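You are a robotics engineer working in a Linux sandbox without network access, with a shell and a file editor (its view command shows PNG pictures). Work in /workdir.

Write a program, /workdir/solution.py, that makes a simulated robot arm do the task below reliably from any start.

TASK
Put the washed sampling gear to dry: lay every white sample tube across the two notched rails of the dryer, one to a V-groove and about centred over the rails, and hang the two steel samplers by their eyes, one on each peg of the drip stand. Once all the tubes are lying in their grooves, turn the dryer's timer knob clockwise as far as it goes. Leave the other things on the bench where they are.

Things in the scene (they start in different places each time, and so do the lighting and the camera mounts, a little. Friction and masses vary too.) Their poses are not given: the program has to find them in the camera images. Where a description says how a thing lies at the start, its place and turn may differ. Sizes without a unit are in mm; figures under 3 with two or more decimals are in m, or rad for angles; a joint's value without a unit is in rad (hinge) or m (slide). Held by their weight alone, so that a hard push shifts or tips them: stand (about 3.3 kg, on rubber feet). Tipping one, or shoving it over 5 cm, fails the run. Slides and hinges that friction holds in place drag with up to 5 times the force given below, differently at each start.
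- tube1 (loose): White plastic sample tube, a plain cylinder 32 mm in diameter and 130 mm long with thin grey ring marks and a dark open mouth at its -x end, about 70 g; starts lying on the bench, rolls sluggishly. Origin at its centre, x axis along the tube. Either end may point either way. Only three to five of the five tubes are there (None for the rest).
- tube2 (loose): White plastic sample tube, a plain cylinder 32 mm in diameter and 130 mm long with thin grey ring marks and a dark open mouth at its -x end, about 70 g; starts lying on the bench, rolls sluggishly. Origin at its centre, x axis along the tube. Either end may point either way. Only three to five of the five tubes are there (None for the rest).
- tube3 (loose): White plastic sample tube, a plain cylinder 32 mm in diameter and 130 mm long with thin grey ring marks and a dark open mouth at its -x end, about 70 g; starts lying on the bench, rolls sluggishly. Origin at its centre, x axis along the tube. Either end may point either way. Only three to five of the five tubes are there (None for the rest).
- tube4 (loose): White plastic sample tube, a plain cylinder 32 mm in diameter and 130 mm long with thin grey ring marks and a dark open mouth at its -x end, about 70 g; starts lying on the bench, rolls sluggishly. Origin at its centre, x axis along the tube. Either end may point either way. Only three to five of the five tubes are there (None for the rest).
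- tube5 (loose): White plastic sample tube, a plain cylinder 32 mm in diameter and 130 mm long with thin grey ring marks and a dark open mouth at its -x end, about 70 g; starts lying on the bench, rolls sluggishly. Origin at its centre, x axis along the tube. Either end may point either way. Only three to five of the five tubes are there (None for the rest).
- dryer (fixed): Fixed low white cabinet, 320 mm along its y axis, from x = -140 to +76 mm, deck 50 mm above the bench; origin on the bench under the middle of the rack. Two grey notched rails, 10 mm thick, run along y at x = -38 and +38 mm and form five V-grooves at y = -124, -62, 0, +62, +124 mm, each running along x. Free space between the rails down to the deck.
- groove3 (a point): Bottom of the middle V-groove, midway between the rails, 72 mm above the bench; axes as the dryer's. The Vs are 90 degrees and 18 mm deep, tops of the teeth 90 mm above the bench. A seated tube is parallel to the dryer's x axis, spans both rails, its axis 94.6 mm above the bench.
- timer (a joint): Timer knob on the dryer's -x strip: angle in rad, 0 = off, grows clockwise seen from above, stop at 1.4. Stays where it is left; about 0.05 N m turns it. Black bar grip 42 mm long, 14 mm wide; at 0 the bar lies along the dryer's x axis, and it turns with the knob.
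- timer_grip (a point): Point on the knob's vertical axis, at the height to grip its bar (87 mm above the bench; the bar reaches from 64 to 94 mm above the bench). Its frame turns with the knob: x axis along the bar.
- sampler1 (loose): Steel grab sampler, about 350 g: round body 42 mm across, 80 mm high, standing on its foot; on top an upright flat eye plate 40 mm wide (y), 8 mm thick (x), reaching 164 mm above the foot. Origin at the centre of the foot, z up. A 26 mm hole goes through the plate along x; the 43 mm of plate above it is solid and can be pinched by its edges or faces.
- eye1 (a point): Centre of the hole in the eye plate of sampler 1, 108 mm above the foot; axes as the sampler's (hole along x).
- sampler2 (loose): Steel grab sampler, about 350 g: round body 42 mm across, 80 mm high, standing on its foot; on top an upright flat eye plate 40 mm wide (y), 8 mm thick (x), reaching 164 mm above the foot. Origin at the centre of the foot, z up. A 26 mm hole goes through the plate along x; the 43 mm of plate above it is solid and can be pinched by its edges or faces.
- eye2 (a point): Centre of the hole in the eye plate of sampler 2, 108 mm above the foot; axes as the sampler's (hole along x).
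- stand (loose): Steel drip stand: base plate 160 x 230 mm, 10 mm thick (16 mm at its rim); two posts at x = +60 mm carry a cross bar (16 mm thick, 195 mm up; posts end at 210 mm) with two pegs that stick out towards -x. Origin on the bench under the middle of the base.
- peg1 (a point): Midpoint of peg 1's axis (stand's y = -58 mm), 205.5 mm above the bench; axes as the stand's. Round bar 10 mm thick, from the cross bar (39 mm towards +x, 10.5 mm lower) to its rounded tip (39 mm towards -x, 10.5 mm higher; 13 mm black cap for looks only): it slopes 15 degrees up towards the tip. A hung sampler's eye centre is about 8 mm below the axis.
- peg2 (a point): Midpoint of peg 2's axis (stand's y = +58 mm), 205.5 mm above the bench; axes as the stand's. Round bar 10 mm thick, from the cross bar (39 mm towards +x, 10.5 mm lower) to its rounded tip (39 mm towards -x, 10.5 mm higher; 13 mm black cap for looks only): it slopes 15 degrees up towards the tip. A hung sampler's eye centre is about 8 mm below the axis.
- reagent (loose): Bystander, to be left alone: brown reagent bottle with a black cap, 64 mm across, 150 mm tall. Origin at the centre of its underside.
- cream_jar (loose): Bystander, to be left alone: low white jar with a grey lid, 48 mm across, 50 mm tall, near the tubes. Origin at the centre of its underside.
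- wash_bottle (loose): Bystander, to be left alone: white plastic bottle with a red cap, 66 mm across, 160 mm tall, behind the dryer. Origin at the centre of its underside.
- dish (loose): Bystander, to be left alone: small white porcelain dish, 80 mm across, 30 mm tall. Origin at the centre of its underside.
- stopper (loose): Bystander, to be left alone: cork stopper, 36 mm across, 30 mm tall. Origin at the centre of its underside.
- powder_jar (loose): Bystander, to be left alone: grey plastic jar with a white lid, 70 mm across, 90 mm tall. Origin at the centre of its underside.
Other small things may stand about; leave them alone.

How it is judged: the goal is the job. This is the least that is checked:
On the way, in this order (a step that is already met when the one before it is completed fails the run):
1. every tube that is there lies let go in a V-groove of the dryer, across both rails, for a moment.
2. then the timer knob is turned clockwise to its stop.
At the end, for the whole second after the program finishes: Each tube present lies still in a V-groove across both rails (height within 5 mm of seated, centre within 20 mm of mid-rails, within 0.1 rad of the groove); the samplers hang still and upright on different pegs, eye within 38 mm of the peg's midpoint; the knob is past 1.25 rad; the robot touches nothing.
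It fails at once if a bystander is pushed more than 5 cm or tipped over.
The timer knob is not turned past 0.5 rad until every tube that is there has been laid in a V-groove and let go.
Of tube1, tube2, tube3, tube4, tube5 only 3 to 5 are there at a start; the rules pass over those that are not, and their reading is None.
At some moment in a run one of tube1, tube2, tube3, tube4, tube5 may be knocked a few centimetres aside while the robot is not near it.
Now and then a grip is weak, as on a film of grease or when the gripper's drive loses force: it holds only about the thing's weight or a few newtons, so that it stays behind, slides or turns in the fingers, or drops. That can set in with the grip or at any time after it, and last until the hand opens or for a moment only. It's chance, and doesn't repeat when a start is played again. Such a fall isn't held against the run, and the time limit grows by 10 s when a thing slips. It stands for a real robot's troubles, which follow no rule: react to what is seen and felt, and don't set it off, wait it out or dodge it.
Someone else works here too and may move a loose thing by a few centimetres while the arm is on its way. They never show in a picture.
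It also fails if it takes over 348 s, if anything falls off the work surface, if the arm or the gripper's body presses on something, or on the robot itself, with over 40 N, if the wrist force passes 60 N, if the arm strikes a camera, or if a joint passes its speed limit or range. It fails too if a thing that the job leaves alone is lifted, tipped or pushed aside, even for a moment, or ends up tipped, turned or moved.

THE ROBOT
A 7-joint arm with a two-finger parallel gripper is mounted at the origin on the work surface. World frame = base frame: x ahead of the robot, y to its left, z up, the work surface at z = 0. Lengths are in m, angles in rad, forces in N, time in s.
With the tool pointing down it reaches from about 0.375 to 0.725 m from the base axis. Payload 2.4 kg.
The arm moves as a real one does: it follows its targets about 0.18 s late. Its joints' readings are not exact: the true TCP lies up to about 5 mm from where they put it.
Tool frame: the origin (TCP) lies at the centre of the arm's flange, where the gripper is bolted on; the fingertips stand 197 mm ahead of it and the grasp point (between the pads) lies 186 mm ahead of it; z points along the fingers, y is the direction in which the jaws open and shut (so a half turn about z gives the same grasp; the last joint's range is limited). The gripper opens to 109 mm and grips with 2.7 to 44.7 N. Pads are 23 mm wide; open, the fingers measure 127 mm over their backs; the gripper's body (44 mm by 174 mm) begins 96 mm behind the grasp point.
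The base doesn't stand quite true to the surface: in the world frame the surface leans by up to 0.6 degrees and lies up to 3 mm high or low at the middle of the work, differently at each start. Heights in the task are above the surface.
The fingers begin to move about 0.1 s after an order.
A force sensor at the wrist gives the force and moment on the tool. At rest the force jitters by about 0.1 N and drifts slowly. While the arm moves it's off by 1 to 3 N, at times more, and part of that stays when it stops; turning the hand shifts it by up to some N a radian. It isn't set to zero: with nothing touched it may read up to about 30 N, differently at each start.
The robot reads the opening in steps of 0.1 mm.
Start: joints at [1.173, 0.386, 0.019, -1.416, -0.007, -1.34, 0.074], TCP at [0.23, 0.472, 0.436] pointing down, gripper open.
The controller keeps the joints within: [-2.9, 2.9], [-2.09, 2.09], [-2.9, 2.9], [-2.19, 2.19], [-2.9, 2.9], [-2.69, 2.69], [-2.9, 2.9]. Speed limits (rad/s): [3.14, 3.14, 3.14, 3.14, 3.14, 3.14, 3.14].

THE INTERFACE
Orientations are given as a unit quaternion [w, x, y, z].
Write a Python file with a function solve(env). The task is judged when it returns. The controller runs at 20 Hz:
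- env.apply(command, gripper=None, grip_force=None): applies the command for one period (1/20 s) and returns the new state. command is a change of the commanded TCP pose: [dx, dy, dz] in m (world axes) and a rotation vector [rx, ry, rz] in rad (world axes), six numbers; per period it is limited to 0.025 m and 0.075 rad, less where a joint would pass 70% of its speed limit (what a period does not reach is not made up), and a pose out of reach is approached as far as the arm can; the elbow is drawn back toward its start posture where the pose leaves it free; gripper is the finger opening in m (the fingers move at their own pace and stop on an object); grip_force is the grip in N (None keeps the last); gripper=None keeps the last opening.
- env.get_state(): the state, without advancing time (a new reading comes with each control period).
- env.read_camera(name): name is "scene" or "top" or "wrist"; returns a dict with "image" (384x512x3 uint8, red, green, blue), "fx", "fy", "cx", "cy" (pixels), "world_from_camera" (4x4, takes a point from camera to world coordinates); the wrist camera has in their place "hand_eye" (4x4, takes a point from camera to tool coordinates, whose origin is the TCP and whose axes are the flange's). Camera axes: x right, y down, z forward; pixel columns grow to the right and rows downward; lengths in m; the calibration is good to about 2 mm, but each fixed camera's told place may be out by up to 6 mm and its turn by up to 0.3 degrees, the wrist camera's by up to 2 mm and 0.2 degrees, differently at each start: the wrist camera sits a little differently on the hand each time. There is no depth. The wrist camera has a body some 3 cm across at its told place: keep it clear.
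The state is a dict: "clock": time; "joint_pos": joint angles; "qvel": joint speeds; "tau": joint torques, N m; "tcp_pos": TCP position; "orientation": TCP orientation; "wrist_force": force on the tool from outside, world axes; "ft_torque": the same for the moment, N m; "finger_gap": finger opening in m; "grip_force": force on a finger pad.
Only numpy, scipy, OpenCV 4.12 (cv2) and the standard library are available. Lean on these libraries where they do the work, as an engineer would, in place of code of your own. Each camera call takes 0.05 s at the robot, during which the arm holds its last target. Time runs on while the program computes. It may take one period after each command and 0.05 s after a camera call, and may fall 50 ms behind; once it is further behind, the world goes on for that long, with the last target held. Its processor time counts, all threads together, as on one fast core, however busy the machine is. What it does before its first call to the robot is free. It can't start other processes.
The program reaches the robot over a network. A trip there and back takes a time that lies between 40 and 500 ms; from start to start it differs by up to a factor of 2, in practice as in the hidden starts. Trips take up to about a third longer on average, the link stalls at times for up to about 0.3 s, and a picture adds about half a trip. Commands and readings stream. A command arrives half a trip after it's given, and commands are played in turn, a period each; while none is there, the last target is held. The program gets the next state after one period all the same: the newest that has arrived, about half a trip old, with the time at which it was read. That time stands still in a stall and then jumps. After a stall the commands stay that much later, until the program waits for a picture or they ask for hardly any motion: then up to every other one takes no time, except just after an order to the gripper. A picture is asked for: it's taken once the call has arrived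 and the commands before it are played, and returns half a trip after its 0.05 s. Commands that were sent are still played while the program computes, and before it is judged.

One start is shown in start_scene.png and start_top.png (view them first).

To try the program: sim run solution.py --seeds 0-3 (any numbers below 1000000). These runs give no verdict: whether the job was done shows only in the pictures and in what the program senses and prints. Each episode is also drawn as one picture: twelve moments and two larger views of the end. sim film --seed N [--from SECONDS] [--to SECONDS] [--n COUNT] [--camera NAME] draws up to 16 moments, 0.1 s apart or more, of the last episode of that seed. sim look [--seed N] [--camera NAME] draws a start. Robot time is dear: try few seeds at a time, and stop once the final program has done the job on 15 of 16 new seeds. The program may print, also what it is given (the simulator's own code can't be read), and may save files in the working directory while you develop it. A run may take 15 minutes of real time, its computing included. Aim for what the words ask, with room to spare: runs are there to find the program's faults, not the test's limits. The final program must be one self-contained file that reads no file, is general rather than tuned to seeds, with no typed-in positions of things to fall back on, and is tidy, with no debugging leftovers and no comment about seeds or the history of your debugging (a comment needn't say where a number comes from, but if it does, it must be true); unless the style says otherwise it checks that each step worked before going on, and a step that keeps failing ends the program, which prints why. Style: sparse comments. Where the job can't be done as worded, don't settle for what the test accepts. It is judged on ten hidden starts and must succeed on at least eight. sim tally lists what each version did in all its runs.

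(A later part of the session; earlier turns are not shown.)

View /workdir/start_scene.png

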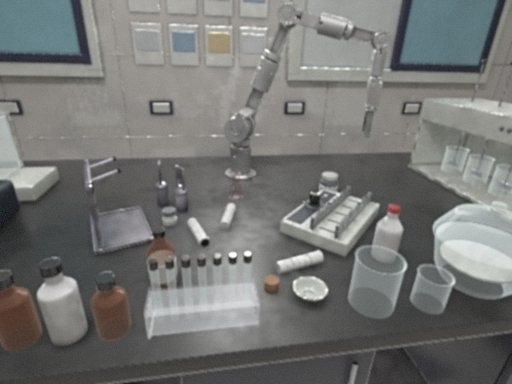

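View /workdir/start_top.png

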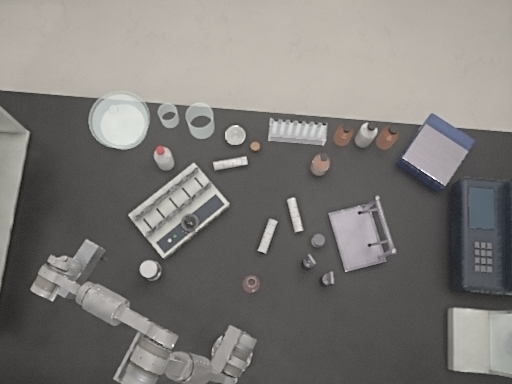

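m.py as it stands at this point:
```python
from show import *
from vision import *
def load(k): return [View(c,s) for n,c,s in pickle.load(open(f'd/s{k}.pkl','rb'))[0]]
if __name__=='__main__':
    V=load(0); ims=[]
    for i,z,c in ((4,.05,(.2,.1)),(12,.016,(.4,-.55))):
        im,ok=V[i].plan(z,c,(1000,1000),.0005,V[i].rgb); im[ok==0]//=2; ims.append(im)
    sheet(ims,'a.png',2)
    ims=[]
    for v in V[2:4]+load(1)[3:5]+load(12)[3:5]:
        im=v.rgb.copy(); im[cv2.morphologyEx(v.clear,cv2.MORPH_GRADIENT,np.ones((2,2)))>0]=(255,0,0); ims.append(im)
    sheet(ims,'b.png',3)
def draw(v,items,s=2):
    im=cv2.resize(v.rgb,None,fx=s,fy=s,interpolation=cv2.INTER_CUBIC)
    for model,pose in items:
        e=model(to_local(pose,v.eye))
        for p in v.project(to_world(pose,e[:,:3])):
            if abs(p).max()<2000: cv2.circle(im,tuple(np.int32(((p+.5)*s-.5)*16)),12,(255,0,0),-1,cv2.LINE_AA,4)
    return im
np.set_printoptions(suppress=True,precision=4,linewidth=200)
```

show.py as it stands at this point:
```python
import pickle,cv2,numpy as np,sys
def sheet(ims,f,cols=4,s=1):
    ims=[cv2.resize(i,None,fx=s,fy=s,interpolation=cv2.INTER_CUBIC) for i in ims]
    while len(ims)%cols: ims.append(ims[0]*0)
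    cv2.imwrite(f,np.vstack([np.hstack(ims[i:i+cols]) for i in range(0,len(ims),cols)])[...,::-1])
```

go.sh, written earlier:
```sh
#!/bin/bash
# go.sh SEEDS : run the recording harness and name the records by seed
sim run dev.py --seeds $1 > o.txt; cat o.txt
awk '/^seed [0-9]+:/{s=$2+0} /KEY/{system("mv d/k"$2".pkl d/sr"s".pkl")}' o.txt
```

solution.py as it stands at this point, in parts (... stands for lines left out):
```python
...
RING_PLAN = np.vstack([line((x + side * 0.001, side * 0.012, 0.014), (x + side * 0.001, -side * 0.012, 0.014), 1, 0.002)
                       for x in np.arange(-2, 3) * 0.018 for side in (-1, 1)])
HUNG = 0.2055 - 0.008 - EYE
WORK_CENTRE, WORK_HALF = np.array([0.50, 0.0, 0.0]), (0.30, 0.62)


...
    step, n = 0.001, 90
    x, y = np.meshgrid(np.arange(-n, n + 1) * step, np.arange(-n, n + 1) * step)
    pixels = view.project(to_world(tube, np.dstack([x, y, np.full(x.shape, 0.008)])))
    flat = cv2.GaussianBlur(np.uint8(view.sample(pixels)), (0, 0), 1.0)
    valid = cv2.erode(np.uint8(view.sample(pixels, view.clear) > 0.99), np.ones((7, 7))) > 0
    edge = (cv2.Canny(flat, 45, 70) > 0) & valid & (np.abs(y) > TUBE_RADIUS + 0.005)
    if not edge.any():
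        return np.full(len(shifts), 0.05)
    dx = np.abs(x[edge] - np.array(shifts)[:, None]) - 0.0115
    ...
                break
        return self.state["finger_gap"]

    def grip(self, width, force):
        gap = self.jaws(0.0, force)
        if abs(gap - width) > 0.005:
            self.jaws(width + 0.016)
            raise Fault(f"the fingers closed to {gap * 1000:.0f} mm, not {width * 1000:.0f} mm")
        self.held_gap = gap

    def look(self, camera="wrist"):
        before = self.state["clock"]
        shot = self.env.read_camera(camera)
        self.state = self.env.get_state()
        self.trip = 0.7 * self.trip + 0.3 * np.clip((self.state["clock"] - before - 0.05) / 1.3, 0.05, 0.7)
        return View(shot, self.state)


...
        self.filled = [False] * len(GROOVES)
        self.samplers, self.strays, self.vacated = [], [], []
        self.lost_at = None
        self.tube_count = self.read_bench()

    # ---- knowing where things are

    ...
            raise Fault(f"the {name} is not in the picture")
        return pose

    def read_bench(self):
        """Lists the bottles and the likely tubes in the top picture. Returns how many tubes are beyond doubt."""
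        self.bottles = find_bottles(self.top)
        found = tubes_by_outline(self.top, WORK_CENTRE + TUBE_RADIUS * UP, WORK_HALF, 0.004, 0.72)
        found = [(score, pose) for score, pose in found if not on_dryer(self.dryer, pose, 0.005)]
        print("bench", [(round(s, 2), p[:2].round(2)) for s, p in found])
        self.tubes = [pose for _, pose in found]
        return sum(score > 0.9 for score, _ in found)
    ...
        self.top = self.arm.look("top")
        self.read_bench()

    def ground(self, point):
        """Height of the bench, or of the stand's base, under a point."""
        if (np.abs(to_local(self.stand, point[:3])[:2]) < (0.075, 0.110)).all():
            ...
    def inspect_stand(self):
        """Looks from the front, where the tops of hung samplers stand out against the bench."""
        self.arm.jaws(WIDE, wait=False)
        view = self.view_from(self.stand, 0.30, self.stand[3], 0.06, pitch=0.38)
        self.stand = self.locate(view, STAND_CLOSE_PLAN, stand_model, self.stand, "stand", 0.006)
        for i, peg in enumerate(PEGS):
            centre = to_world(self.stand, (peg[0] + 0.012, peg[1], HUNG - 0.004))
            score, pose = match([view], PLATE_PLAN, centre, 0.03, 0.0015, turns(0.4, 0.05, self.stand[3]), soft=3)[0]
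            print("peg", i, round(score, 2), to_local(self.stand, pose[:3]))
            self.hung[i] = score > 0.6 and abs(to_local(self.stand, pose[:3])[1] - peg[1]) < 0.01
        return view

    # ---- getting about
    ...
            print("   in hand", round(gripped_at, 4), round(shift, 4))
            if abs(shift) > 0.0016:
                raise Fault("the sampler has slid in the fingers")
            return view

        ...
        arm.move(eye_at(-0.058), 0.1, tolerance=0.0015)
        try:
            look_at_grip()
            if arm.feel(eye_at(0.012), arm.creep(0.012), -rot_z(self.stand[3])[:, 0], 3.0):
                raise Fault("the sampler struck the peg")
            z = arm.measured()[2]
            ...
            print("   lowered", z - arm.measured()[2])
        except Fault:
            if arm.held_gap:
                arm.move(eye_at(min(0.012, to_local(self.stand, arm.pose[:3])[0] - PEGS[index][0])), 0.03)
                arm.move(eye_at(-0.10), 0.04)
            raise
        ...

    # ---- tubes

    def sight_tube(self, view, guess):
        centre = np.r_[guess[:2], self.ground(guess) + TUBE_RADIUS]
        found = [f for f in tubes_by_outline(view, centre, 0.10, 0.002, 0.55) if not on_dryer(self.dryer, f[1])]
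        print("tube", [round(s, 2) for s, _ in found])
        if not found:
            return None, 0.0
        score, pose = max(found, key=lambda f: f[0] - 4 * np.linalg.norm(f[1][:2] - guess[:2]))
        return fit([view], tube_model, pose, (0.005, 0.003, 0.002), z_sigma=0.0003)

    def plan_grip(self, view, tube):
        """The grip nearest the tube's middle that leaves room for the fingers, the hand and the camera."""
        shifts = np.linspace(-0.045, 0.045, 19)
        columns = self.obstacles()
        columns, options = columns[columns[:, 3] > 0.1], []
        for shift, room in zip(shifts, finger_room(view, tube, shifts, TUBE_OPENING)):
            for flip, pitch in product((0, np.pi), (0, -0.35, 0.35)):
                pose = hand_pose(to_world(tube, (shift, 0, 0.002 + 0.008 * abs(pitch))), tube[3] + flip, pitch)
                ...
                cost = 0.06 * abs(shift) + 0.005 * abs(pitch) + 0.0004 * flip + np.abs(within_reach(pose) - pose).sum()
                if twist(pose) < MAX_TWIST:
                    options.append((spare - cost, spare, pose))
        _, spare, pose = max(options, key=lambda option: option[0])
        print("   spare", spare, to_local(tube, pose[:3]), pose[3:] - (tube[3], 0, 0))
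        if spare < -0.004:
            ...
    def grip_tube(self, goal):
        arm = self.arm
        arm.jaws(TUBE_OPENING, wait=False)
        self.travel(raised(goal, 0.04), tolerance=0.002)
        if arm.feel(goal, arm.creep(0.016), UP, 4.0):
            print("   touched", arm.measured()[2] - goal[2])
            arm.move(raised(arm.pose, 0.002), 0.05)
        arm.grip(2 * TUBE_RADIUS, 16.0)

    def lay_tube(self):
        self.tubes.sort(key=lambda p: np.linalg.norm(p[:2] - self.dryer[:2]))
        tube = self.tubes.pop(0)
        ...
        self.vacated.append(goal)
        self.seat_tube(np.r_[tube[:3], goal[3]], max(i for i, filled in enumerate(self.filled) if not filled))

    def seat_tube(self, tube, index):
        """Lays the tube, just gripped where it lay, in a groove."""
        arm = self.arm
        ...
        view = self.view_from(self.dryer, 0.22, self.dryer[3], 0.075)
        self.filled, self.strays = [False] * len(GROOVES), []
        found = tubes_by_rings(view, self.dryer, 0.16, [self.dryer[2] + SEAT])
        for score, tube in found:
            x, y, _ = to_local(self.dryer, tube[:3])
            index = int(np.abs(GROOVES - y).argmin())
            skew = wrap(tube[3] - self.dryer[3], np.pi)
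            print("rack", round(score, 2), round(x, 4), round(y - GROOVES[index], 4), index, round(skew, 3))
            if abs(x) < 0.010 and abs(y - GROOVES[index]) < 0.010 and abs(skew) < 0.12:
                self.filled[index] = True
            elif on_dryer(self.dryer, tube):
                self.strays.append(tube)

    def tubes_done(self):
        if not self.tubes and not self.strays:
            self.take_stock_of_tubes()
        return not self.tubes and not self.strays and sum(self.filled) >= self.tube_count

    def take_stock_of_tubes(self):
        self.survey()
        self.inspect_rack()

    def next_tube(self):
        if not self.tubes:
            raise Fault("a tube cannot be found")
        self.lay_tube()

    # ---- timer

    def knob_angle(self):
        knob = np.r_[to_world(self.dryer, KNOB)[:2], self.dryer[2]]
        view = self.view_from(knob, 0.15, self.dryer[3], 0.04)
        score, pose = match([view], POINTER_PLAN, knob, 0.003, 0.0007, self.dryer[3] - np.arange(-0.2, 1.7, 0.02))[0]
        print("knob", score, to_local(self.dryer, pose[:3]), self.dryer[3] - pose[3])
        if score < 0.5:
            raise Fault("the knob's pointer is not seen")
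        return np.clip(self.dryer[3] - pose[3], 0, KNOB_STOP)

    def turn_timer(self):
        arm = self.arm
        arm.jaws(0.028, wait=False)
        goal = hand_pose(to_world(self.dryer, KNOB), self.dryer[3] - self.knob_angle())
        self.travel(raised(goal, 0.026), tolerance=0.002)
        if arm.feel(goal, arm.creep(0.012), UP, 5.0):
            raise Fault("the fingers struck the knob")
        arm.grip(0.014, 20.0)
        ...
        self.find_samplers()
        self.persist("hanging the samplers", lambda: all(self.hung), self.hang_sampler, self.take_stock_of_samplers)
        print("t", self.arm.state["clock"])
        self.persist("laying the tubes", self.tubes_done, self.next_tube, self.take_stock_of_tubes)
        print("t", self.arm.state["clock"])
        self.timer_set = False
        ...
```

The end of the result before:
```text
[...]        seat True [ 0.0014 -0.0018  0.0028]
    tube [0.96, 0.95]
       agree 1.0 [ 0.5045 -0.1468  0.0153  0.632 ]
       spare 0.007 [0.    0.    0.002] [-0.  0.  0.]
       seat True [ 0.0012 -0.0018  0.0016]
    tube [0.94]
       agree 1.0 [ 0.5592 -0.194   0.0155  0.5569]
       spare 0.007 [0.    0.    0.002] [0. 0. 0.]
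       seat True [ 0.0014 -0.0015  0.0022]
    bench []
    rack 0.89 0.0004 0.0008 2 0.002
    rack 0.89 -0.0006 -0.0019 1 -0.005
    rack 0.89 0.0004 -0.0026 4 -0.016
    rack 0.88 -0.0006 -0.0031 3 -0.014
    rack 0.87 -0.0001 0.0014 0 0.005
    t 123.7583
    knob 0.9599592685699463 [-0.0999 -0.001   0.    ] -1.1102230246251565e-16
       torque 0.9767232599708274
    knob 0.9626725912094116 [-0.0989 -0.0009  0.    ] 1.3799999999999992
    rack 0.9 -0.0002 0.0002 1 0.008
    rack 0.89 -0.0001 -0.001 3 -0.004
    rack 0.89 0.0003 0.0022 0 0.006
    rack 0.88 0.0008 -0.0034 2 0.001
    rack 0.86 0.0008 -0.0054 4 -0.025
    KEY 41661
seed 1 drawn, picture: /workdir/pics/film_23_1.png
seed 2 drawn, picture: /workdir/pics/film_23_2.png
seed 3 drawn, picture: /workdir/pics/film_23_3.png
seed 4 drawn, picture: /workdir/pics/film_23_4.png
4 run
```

```bash
cd /workdir; cat > t10.py <<'E'
from m import *
def pic(k,t):
    p=pickle.load(open(f'd/sr{k}.pkl','rb'))[0]; return min([x for x in p if x[0]=='wrist'],key=lambda x:abs(x[2]['clock']-t))[1]['image']
if __name__=='__main__':
    p,l=pickle.load(open('d/sr1.pkl','rb'))
    g=np.array([s['finger_gap'] for c,k,s in l]); 
    for i in np.flatnonzero((g[1:]<.024)&(g[:-1]>=.024)):
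        for c,k,s in l[i-26:i+6:2]: print(round(s['clock'],2),s['tcp_pos'].round(4),s['wrist_force'].round(1),round(s['finger_gap'],4),round(s['grip_force'],1))
        print()
    ims=[pic(k,t) for k in (1,2,3,4) for t in (8,33)]+[pic(3,145),pic(3,138),pic(3,112),pic(3,108)]
    print([(n,round(s['clock'])) for n,c,s in pickle.load(open('d/sr3.pkl','rb'))[0]])
    sheet(ims,'a.png')
E
python3 t10.py
```

View /workdir/a.png

```text
56.02 [ 0.4956 -0.1083  0.1996] [ -4.4 -11.6  -4.6] 0.046 0.0
56.11 [ 0.4956 -0.1083  0.1995] [ -4.3 -11.6  -4.8] 0.046 0.0
56.2 [ 0.4956 -0.1083  0.1994] [ -4.5 -11.2  -4.7] 0.046 0.0
56.31 [ 0.4956 -0.1083  0.1993] [ -4.6 -11.3  -4.9] 0.041 0.0
56.42 [ 0.4956 -0.1084  0.1993] [ -4.6 -11.6  -3.2] 0.0316 16.0
56.52 [ 0.4957 -0.1084  0.1993] [ -4.9 -11.5  -1.7] 0.0316 16.0
56.6 [ 0.4957 -0.1084  0.1991] [ -4.5 -12.1  -4.8] 0.0319 4.0
56.7 [ 0.4957 -0.1083  0.199 ] [ -4.4 -11.5  -4.6] 0.0319 2.3
56.82 [ 0.4957 -0.1082  0.1989] [ -4.3 -11.6  -4.6] 0.0319 2.3
56.92 [ 0.4957 -0.1082  0.1988] [ -4.4 -11.5  -4.6] 0.0319 2.3
57.02 [ 0.4957 -0.1082  0.1988] [ -4.4 -11.4  -4.9] 0.0319 2.3
57.12 [ 0.4955 -0.1082  0.1995] [ -4.3 -11.7  -5.3] 0.0319 2.3
57.2 [ 0.4949 -0.1082  0.2026] [ -4.2 -10.8  -6.3] 0.0319 2.3
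57.32 [ 0.4943 -0.1081  0.2172] [ -4.4 -10.8  -5. ] 0.0274 2.1
57.42 [ 0.4951 -0.1082  0.2384] [ -5.2 -12.1  -4.5] 0.0045 0.0
57.49 [ 0.4952 -0.1082  0.2573] [ -5.4 -11.6  -4.4] 0.001 0.0

75.7 [0.5161 0.0533 0.1988] [ -4.  -11.7  -4.4] 0.046 0.0
75.8 [0.5162 0.0533 0.1987] [ -4.2 -11.6  -4.5] 0.046 0.0
75.9 [0.5162 0.0533 0.1987] [ -4.1 -11.4  -4.4] 0.046 0.0
75.99 [0.5161 0.0533 0.1986] [ -4.3 -11.6  -4.5] 0.045 0.0
76.09 [0.5161 0.0531 0.1986] [ -4.6 -12.2  -4.5] 0.0335 0.2
76.2 [0.5162 0.0525 0.1986] [ -4.4 -11.5  -3.4] 0.032 15.7
76.3 [0.5164 0.052  0.1986] [ -4.1 -12.9  -4.9] 0.0318 8.9
76.39 [0.5163 0.0508 0.1985] [ -4.2 -12.7  -5. ] 0.0319 2.2
76.5 [0.5163 0.0514 0.1984] [ -4.2 -12.   -4.5] 0.032 2.1
76.6 [0.5163 0.0513 0.1984] [ -3.9 -12.5  -4.7] 0.0319 2.1
76.7 [0.5163 0.0517 0.1984] [ -4.  -12.8  -4.8] 0.032 2.1
76.79 [0.5162 0.0522 0.1984] [ -3.8 -13.1  -4.7] 0.0323 2.1
76.88 [0.5155 0.0527 0.2004] [ -2.9 -12.6  -5.8] 0.0324 2.1
76.98 [0.5148 0.053  0.2121] [ -4.  -12.9  -6. ] 0.0315 1.9
77.1 [0.5156 0.054  0.2365] [ -4.7 -11.2  -5.2] 0.0056 0.0
77.19 [0.5158 0.0549 0.2601] [ -4.  -11.4  -3.9] 0.0009 0.0

[('top', 0), ('wrist', 3), ('wrist', 7), ('wrist', 10), ('wrist', 13), ('wrist', 17), ('wrist', 19), ('wrist', 22), ('wrist', 24), ('wrist', 33), ('wrist', 36), ('wrist', 52), ('wrist', 69), ('wrist', 84), ('wrist', 85), ('top', 91), ('wrist', 94), ('wrist', 97), ('wrist', 114), ('top', 120), ('wrist', 123), ('wrist', 126), ('top', 132), ('wrist', 135), ('wrist', 138), ('top', 154), ('wrist', 156), ('wrist', 158), ('wrist', 172), ('wrist', 174)]
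```

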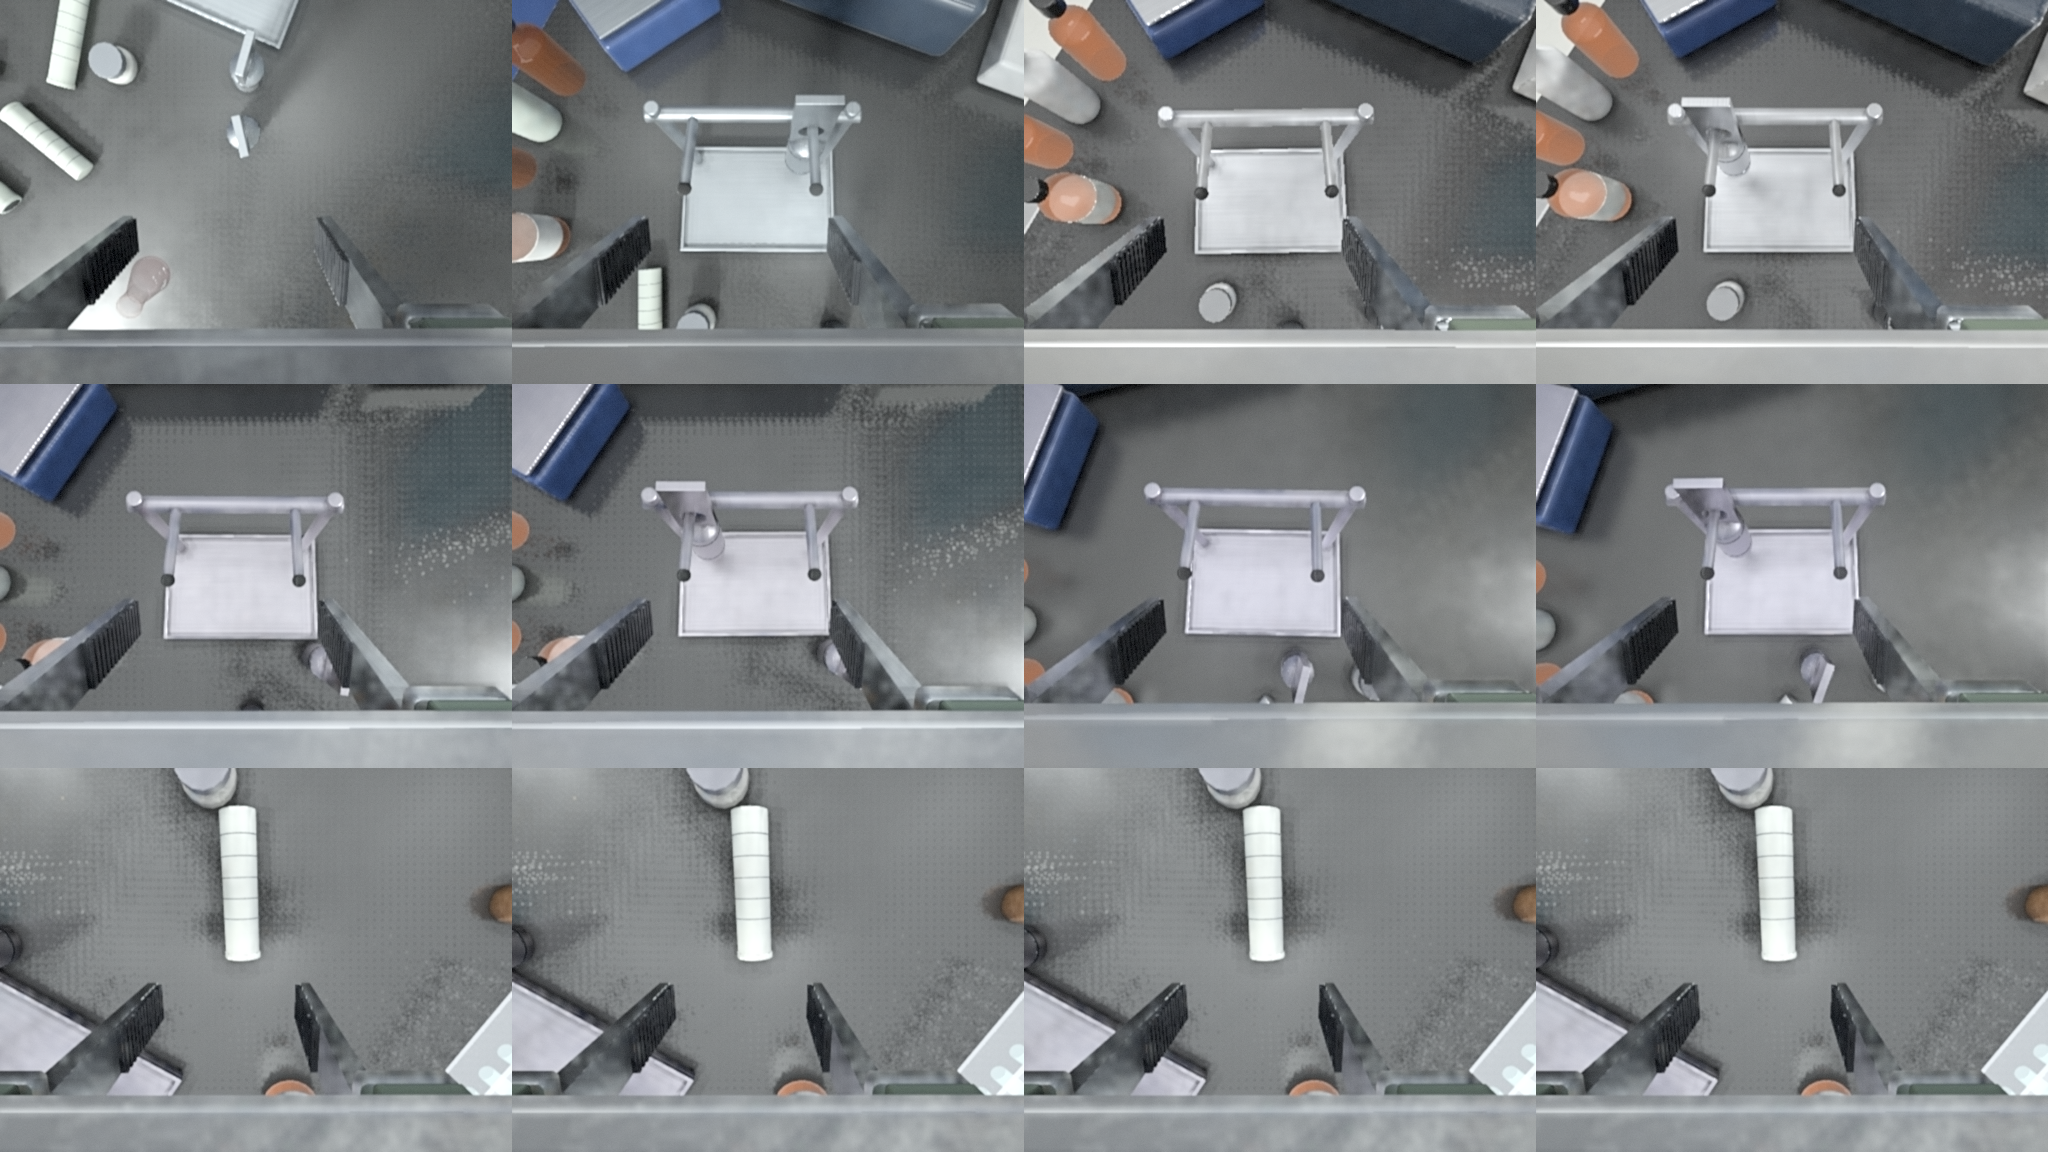

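```bash
cd /workdir; cat > ed.py <<'E'
class Ed:
    def __init__(s,f): s.f=f; s.t=open(f).read()
    def rep(s,a,b):
        assert a in s.t, a
        s.t=s.t.replace(a,b)
    def cut(s,a,b,new):
        i=s.t.index(a); j=s.t.index(b,i); s.t=s.t[:i]+new+s.t[j:]
    def save(s):
        open(s.f,'w').write(s.t); open('solution.py','w').write(open('vision.py').read()+open('task.py').read())
E
python3 - <<'E'
from ed import Ed
e=Ed('task.py')
e.rep("HUNG =","""PLATE_ENDS_PLAN = np.vstack([PLATE_PLAN] + [line((-s * 0.004, -s * 0.020, PLATE_TOP), (s * 0.004, -s * 0.020, PLATE_TOP), 1, 0.0004)
                                            for s in (-1, 1)])
HUNG =""")
e.cut("    flat = cv2.GaussianBlur(np.uint8(view.sample(pixels))","    if not edge.any()","""    flat = cv2.medianBlur(np.uint8(view.sample(pixels)), 5)
    valid = cv2.erode(np.uint8(view.sample(pixels, view.clear) > 0.99), np.ones((7, 7))) > 0
    beside = valid & (np.abs(y) > TUBE_RADIUS + 0.005)
    bright = cv2.dilate(np.uint8(beside & (flat > np.median(flat[beside]) + 22)), np.ones((5, 5))) > 0
    edge = (cv2.Canny(flat, 50, 80) > 0) & beside & bright
""")
e.cut("    def grip(self","    def look(",'''    def grip(self, width, force):
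        for _ in range(3):
            gap = self.jaws(0.0, force)
            if abs(gap - width) < 0.005 and self.state["grip_force"] > 0.6 * force:
                self.held_gap = gap
                return
            self.jaws(width + 0.012)
            if abs(gap - width) >= 0.005:
                raise Fault(f"the fingers closed to {gap * 1000:.0f} mm, not {width * 1000:.0f} mm")
            print("The grip feels weak; gripping again")
        raise Fault("the grip stays weak")

''')
e.cut("    def read_bench(","    def ground(",'''    def tubes_on_bench(self, top, least=0.9):
        found = tubes_by_outline(top, WORK_CENTRE + TUBE_RADIUS * UP, WORK_HALF, 0.004, least)
        print("bench", [(round(s, 2), p[:2].round(2)) for s, p in found])
        return [pose for _, pose in found if not on_dryer(self.dryer, pose, 0.005)]

    def survey(self):
        """Takes a top picture with the arm out of the way."""
        self.travel(self.home, tolerance=0.02)
        self.top = self.arm.look("top")

''')
e.rep("        self.tube_count = self.read_bench()\n","        self.bottles = find_bottles(self.top)\n        self.tubes = self.tubes_on_bench(self.top)\n        self.tube_count = len(self.tubes)\n")
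e.rep("WORK_CENTRE, WORK_HALF = np.array([0.50, 0.0, 0.0]), (0.30, 0.62)","WORK_CENTRE, WORK_HALF = np.array([0.48, 0.0, 0.0]), (0.32, 0.62)")
e.rep("0.30, self.stand[3], 0.06, pitch=0.38","0.29, self.stand[3], 0.075, pitch=0.52")
e.cut("            centre = to_world(self.stand, (peg[0] + 0.012","        return view",'''            centre = to_world(self.stand, (peg[0] + 0.025, peg[1], HUNG))
            score, pose = match([view], PLATE_ENDS_PLAN, centre, 0.014, 0.001, turns(0.4, 0.05, self.stand[3]), soft=3)[0]
            print("peg", i, round(score, 2), to_local(self.stand, pose[:3]))
            self.hung[i] = score > 0.78
''')
e.rep("eye_at(0.012)","eye_at(0.018)"); e.rep("min(0.012, to_local","min(0.018, to_local")
e.cut("    def sight_tube(","    def plan_grip",'''    def sight_tube(self, view, guess):
        centre = np.r_[guess[:2], self.ground(guess) + TUBE_RADIUS]
        found = tubes_by_outline(view, centre, 0.12, 0.002, 0.55)
        for score, pose in sorted(found, key=lambda f: 4 * np.linalg.norm(f[1][:2] - guess[:2]) - f[0]):
            pose, agreement = fit([view], tube_model, pose, (0.005, 0.003, 0.002), z_sigma=0.0003)
            rings = match([view], RING_PLAN, pose, 0.012, 0.001, [pose[3]], soft=3)[0][0]
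            print("tube", round(score, 2), round(agreement, 2), round(rings, 2), pose)
            if agreement > 0.6 and rings > 0.4 and not on_dryer(self.dryer, pose):
                return pose
        raise Fault("the wrist camera does not find the tube")

''')
e.cut("        for shift, room in zip(shifts","        _, spare, pose",'''        leans = [(0, 0), (-0.35, 0), (0.35, 0), (-0.6, 0), (0.6, 0), (0, -0.22), (0, 0.22)]
        for shift, room in zip(shifts, finger_room(view, tube, shifts, TUBE_OPENING)):
            for flip, (pitch, roll) in product((0, np.pi), leans):
                point = to_world(tube, (shift, 0, 0.002 + 0.007 * abs(pitch) + 0.02 * abs(roll)))
                pose = hand_pose(point, tube[3] + flip, pitch, roll)
                spare = min(room - 0.02 * abs(roll), 0.007, clearance(pose, columns) - 0.008)
                cost = 0.06 * abs(shift) + 0.005 * abs(pitch) + 0.02 * abs(roll) + 0.0004 * flip
                if twist(pose) < MAX_TWIST:
                    options.append((spare - cost - np.abs(within_reach(pose) - pose).sum(), spare, pose))
''')
e.rep("self.travel(raised(goal, 0.04), tolerance=0.002)","self.travel(raised(goal, 0.04) + np.r_[0.04 * np.tan(goal[5]) * rot_z(goal[3])[:, 1] * -1, 0, 0, 0], tolerance=0.002)")
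e.cut("    def lay_tube(","    def seat_tube",'''    def lay_tube(self, tube):
        self.arm.jaws(0.08, wait=False)
        for _ in range(4):
            yaw = either_way(tube, tube[3], self.dryer[3])
            view = self.view_from(tube, 0.135, yaw, 0.06)
            last, tube = tube, self.sight_tube(view, tube)
            if np.linalg.norm(last[:2] - tube[:2]) < 0.03 and abs(wrap(last[3] - tube[3], np.pi)) < 0.35:
                break
        else:
            raise Fault("the tube is never seen twice in one place")
        tube[3] = yaw + wrap(tube[3] - yaw, np.pi)
        goal = self.plan_grip(view, tube)
        self.grip_tube(goal)
        self.vacated.append(hand_pose(tube[:3] + 0.002 * UP, goal[3]))
        self.seat_tube(np.r_[tube[:3], goal[3]], max(i for i, filled in enumerate(self.filled) if not filled))

    def groove_of(self, tube):
        """The groove that a tube lies in, or None."""
        x, y, _ = to_local(self.dryer, tube[:3])
        index = int(np.abs(GROOVES - y).argmin())
        if abs(x) < 0.035 and abs(y - GROOVES[index]) < 0.013 and abs(wrap(tube[3] - self.dryer[3], np.pi)) < 0.13:
            return index

    def fetch_stray(self, tube):
        """Centres a tube that lies in a groove; brings any other one back to a free place on the bench."""
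        index = self.groove_of(tube)
        if index is not None:
            x = to_local(self.dryer, tube[:3])[0]
            self.grip_tube(hand_pose(to_world(self.dryer, (np.clip(x, -0.015, 0.015), GROOVES[index], SEAT + 0.002)), self.dryer[3]))
            self.filled[index] = False
            return self.seat_tube(np.r_[to_world(self.dryer, (x, GROOVES[index], SEAT)), self.dryer[3]], index)
        yaw = either_way(tube, tube[3], self.dryer[3])
        found = tubes_by_rings(self.view_from(tube, tube[2] + 0.11, yaw, 0.07), tube, 0.03, tube[2] + STRAY_HEIGHTS - 0.056)
        if not found:
            raise Fault("the stray tube is not seen again")
        tube = found[0][1]
        print("stray", found)
        self.grip_tube(hand_pose(tube[:3], yaw + wrap(tube[3] - yaw, np.pi)))
        self.set_down(min(self.vacated, key=lambda p: np.abs(within_reach(p) - p).sum()), HELD_TUBE, TUBE_OPENING)

''')
e.cut("        for score, tube in found:\n            x, y, _","    # ---- timer",'''        for score, tube in found:
            index = self.groove_of(tube)
            print("rack", round(score, 2), to_local(self.dryer, tube[:3]), index)
            if index is not None:
                self.filled[index] = True
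            if on_dryer(self.dryer, tube) and (index is None or abs(to_local(self.dryer, tube[:3])[0]) > 0.009):
                self.strays.append(tube)
        return view

    def take_stock_of_tubes(self):
        self.survey()
        self.tubes = self.tubes_on_bench(self.top)
        view = self.inspect_rack()
        if self.tubes or self.strays or sum(self.filled) >= self.tube_count:
            return
        places = [] if self.lost_at is None else [self.lost_at[:4]]
        for place in [self.dryer] + places + self.tubes_on_bench(self.top, 0.6)[:3]:
            if place is not self.dryer:
                view = self.view_from(place, 0.17, np.arctan2(place[1], place[0]), 0.06)
            found = tubes_by_rings(view, place, 0.17, self.ground(place) + STRAY_HEIGHTS)
            print("search", place, found)
            self.strays = [tube for _, tube in found if self.groove_of(tube) is None]
            if self.strays:
                return

    def tubes_done(self):
        return not self.tubes and not self.strays and sum(self.filled) >= self.tube_count

    def next_tube(self):
        if self.strays:
            self.fetch_stray(self.strays.pop(0))
        elif self.tubes:
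            self.lay_tube(min(self.tubes, key=lambda p: np.linalg.norm(p[:2] - self.dryer[:2])))
            self.tubes = self.tubes_on_bench(self.arm.look("top"))
            if self.tubes:
                return
        else:
            raise Fault("a tube cannot be found")
        self.take_stock_of_tubes()

''')
e.rep("HUNG = ","STRAY_HEIGHTS = np.arange(0.016, 0.13, 0.0135)\nHUNG = ")
e.rep('''        self.persist("laying''','''        self.tubes = self.tubes_on_bench(self.arm.look("top")) or self.tubes
        self.persist("laying''')
e.save()
E
python3 - <<'E'
from solution import *
for r in (0.2,): print(hand_rotation(0,0,r).apply(UP), hand_rotation(0,r,0).apply(UP))
E
cat > hook.py <<'E'
_step=Arm.step
MODE={'n':0,'drops':0}
def step(self,pose,**g):
    if self.held_gap and self.held_gap>0.036 and not g:
        v=np.linalg.norm(pose[:2]-self.pose[:2])*20
        MODE['n']+= v>0.02
        if MODE['n']==14:
            MODE['n']+=1; print('DROP',self.pose,v); g=dict(gripper=0.043)
        elif MODE['n']>14:
            MODE['n']+=1
            if MODE['n']>24: g=dict(gripper=0.0)
    if not self.held_gap: MODE['n']=0
    _step(self,pose,**g)
Arm.step=step
def run(self):
    self.locate_dryer(); self.find_samplers()
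    for i in range(2):
        try: self.hang_sampler()
        except Fault as f: print(f)
        p=self.arm.measured(); self.arm.jaws(WIDE)
        b=np.arctan2(p[1],p[0])
        self.view_from(p,.30,b,.06); self.view_from(p+np.r_[0,.06,0,0,0,0],.24,b+1,.06)
        self.survey()
    self.arm.look('scene')
Job.run=run
E
./go.sh 5-7; python3 -c "
from show import *
ims=[]
for k in (5,6,7):
    p=pickle.load(open(f'd/sr{k}.pkl','rb'))[0]
    T=[i for i,x in enumerate(p) if x[0]=='top'][1:]
    for i in T: ims+=[p[i-2][1]['image'],p[i-1][1]['image'],cv2.resize(p[i][1]['image'][110:302,180:436],None,fx=2,fy=2,interpolation=cv2.INTER_CUBIC)]
sheet(ims,'a.png',3)"
```

View /workdir/a.png

```text
[ 0.          0.19866933 -0.98006658] [ 1.98669331e-01 -1.22464680e-16 -9.80066578e-01]
seed 5: ran (53.64 s, 0.81 s of it while the program computed)
  peaks (forces smoothed over 0.04 s; joint_speed as a share of its limit): {'wrist_N': 4.74, 'joint_speed': 0.37}
  printed:
    bench [(0.98, array([ 0.68, -0.15])), (0.98, array([ 0.54, -0.04])), (0.98, array([ 0.45, -0.01]))]
    dryer 0.83 0.96 [ 0.5564  0.2713 -0.0059  0.75  ]
    stand 0.8 0.72 [ 0.4421 -0.4505 -0.0033  4.3174]
    peg 0 0.68 [ 0.0292 -0.0542  0.0895]
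    peg 1 0.74 [0.0296 0.0609 0.0895]
    cand [ 0.422  -0.128  -0.0038] 0.8309018015861511 1
    cand [ 0.358  -0.31   -0.0033] 0.7237703800201416 1
    sampler 0.77 [ 0.36   -0.314  -0.0033  2.52  ]
       in hand 0.0008 0.0
    DROP [ 0.3933 -0.339   0.2589 -1.3981 -0.     -0.0001] 0.0657115130832823
    it slipped out of the fingers
    sampler 0.76 [ 0.4255 -0.1275 -0.0038  2.61  ]
       in hand 0.0005 0.0
    DROP [ 0.4225 -0.221   0.2567 -1.0911  0.0009  0.0004] 0.17736823218947181
    it slipped out of the fingers
    KEY 13324
seed 6: ran (55.19 s, 0.9 s of it while the program computed)
  peaks (forces smoothed over 0.04 s; joint_speed as a share of its limit): {'wrist_N': 5.18, 'joint_speed': 0.43}; upsets: ['tube1 knocked at 20.5 s']
  printed:
    bench [(0.97, array([ 0.41, -0.2 ])), (0.97, array([ 0.52, -0.16])), (0.97, array([ 0.62, -0.07])), (0.97, array([ 0.65, -0.22])), (0.97, array([ 0.46, -0.06]))]
    dryer 0.87 0.93 [ 0.5275  0.2612 -0.0015  0.768 ]
    stand 0.82 0.83 [ 0.4669 -0.4743  0.0006  5.1329]
    peg 0 0.71 [ 0.0302 -0.0663  0.0895]
    peg 1 0.64 [0.032  0.061  0.0895]
    cand [ 0.372  -0.32    0.0006] 0.8713971972465515 1
    cand [ 0.352  -0.248   0.0006] 0.9181805849075317 1
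    sampler 0.86 [ 0.351  -0.245   0.0006  0.54  ]
    sampler 0.78 [ 0.3511 -0.2435  0.0006  0.54  ]
       in hand 0.0 0.0
    DROP [ 0.3639 -0.3215  0.3363 -2.0002 -0.0003  0.0003] 0.1505711983156741
    it slipped out of the fingers
    sampler 0.58 [ 0.419  -0.182   0.0006  0.63  ]
    sampler 0.53 [ 0.4035 -0.211   0.0003  0.63  ]
    sampler 0.57 [ 0.4495 -0.1821  0.0004  0.72  ]
    sampler 0.58 [ 0.4121 -0.2121  0.0003  0.63  ]
    the sampler is never seen twice in one place
    KEY 66690
seed 7: ran (53.12 s, 0.99 s of it while the program computed)
  peaks (forces smoothed over 0.04 s; joint_speed as a share of its limit): {'wrist_N': 3.96, 'joint_speed': 0.53}; upsets: ['tube3 knocked at 31.2 s']
  printed:
    bench [(0.97, array([ 0.38, -0.25])), (0.97, array([0.56, 0.11])), (0.97, array([ 0.61, -0.11]))]
    dryer 0.87 0.95 [ 0.4579  0.3805 -0.0019  0.7415]
    stand 0.81 0.74 [ 0.507  -0.3924 -0.0014  5.3939]
    peg 0 0.6 [ 0.0282 -0.0577  0.0895]
    peg 1 0.74 [0.0313 0.0622 0.0895]
    cand [ 0.506  -0.218  -0.0014] 0.9187672138214111 1
    cand [ 0.36   -0.374  -0.0014] 0.8017204999923706 1
    sampler 0.79 [ 0.3565 -0.371  -0.0014  0.27  ]
       in hand 0.0002 0.0
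    DROP [ 0.3907 -0.3702  0.2618 -0.4314 -0.0004  0.0008] 0.0590705328680775
    it slipped out of the fingers
    sampler 0.67 [ 0.52   -0.193  -0.0014  0.99  ]
    sampler 0.62 [ 0.5017 -0.22   -0.0014  2.52  ]
    sampler 0.66 [ 0.5147 -0.2006 -0.0014  0.81  ]
    sampler 0.54 [ 0.5029 -0.2191 -0.0014  2.61  ]
    the sampler is never seen twice in one place
    KEY 41583
seed 5 drawn, picture: /workdir/pics/film_26_5.png
seed 6 drawn, picture: /workdir/pics/film_26_6.png
seed 7 drawn, picture: /workdir/pics/film_26_7.png
3 run
```

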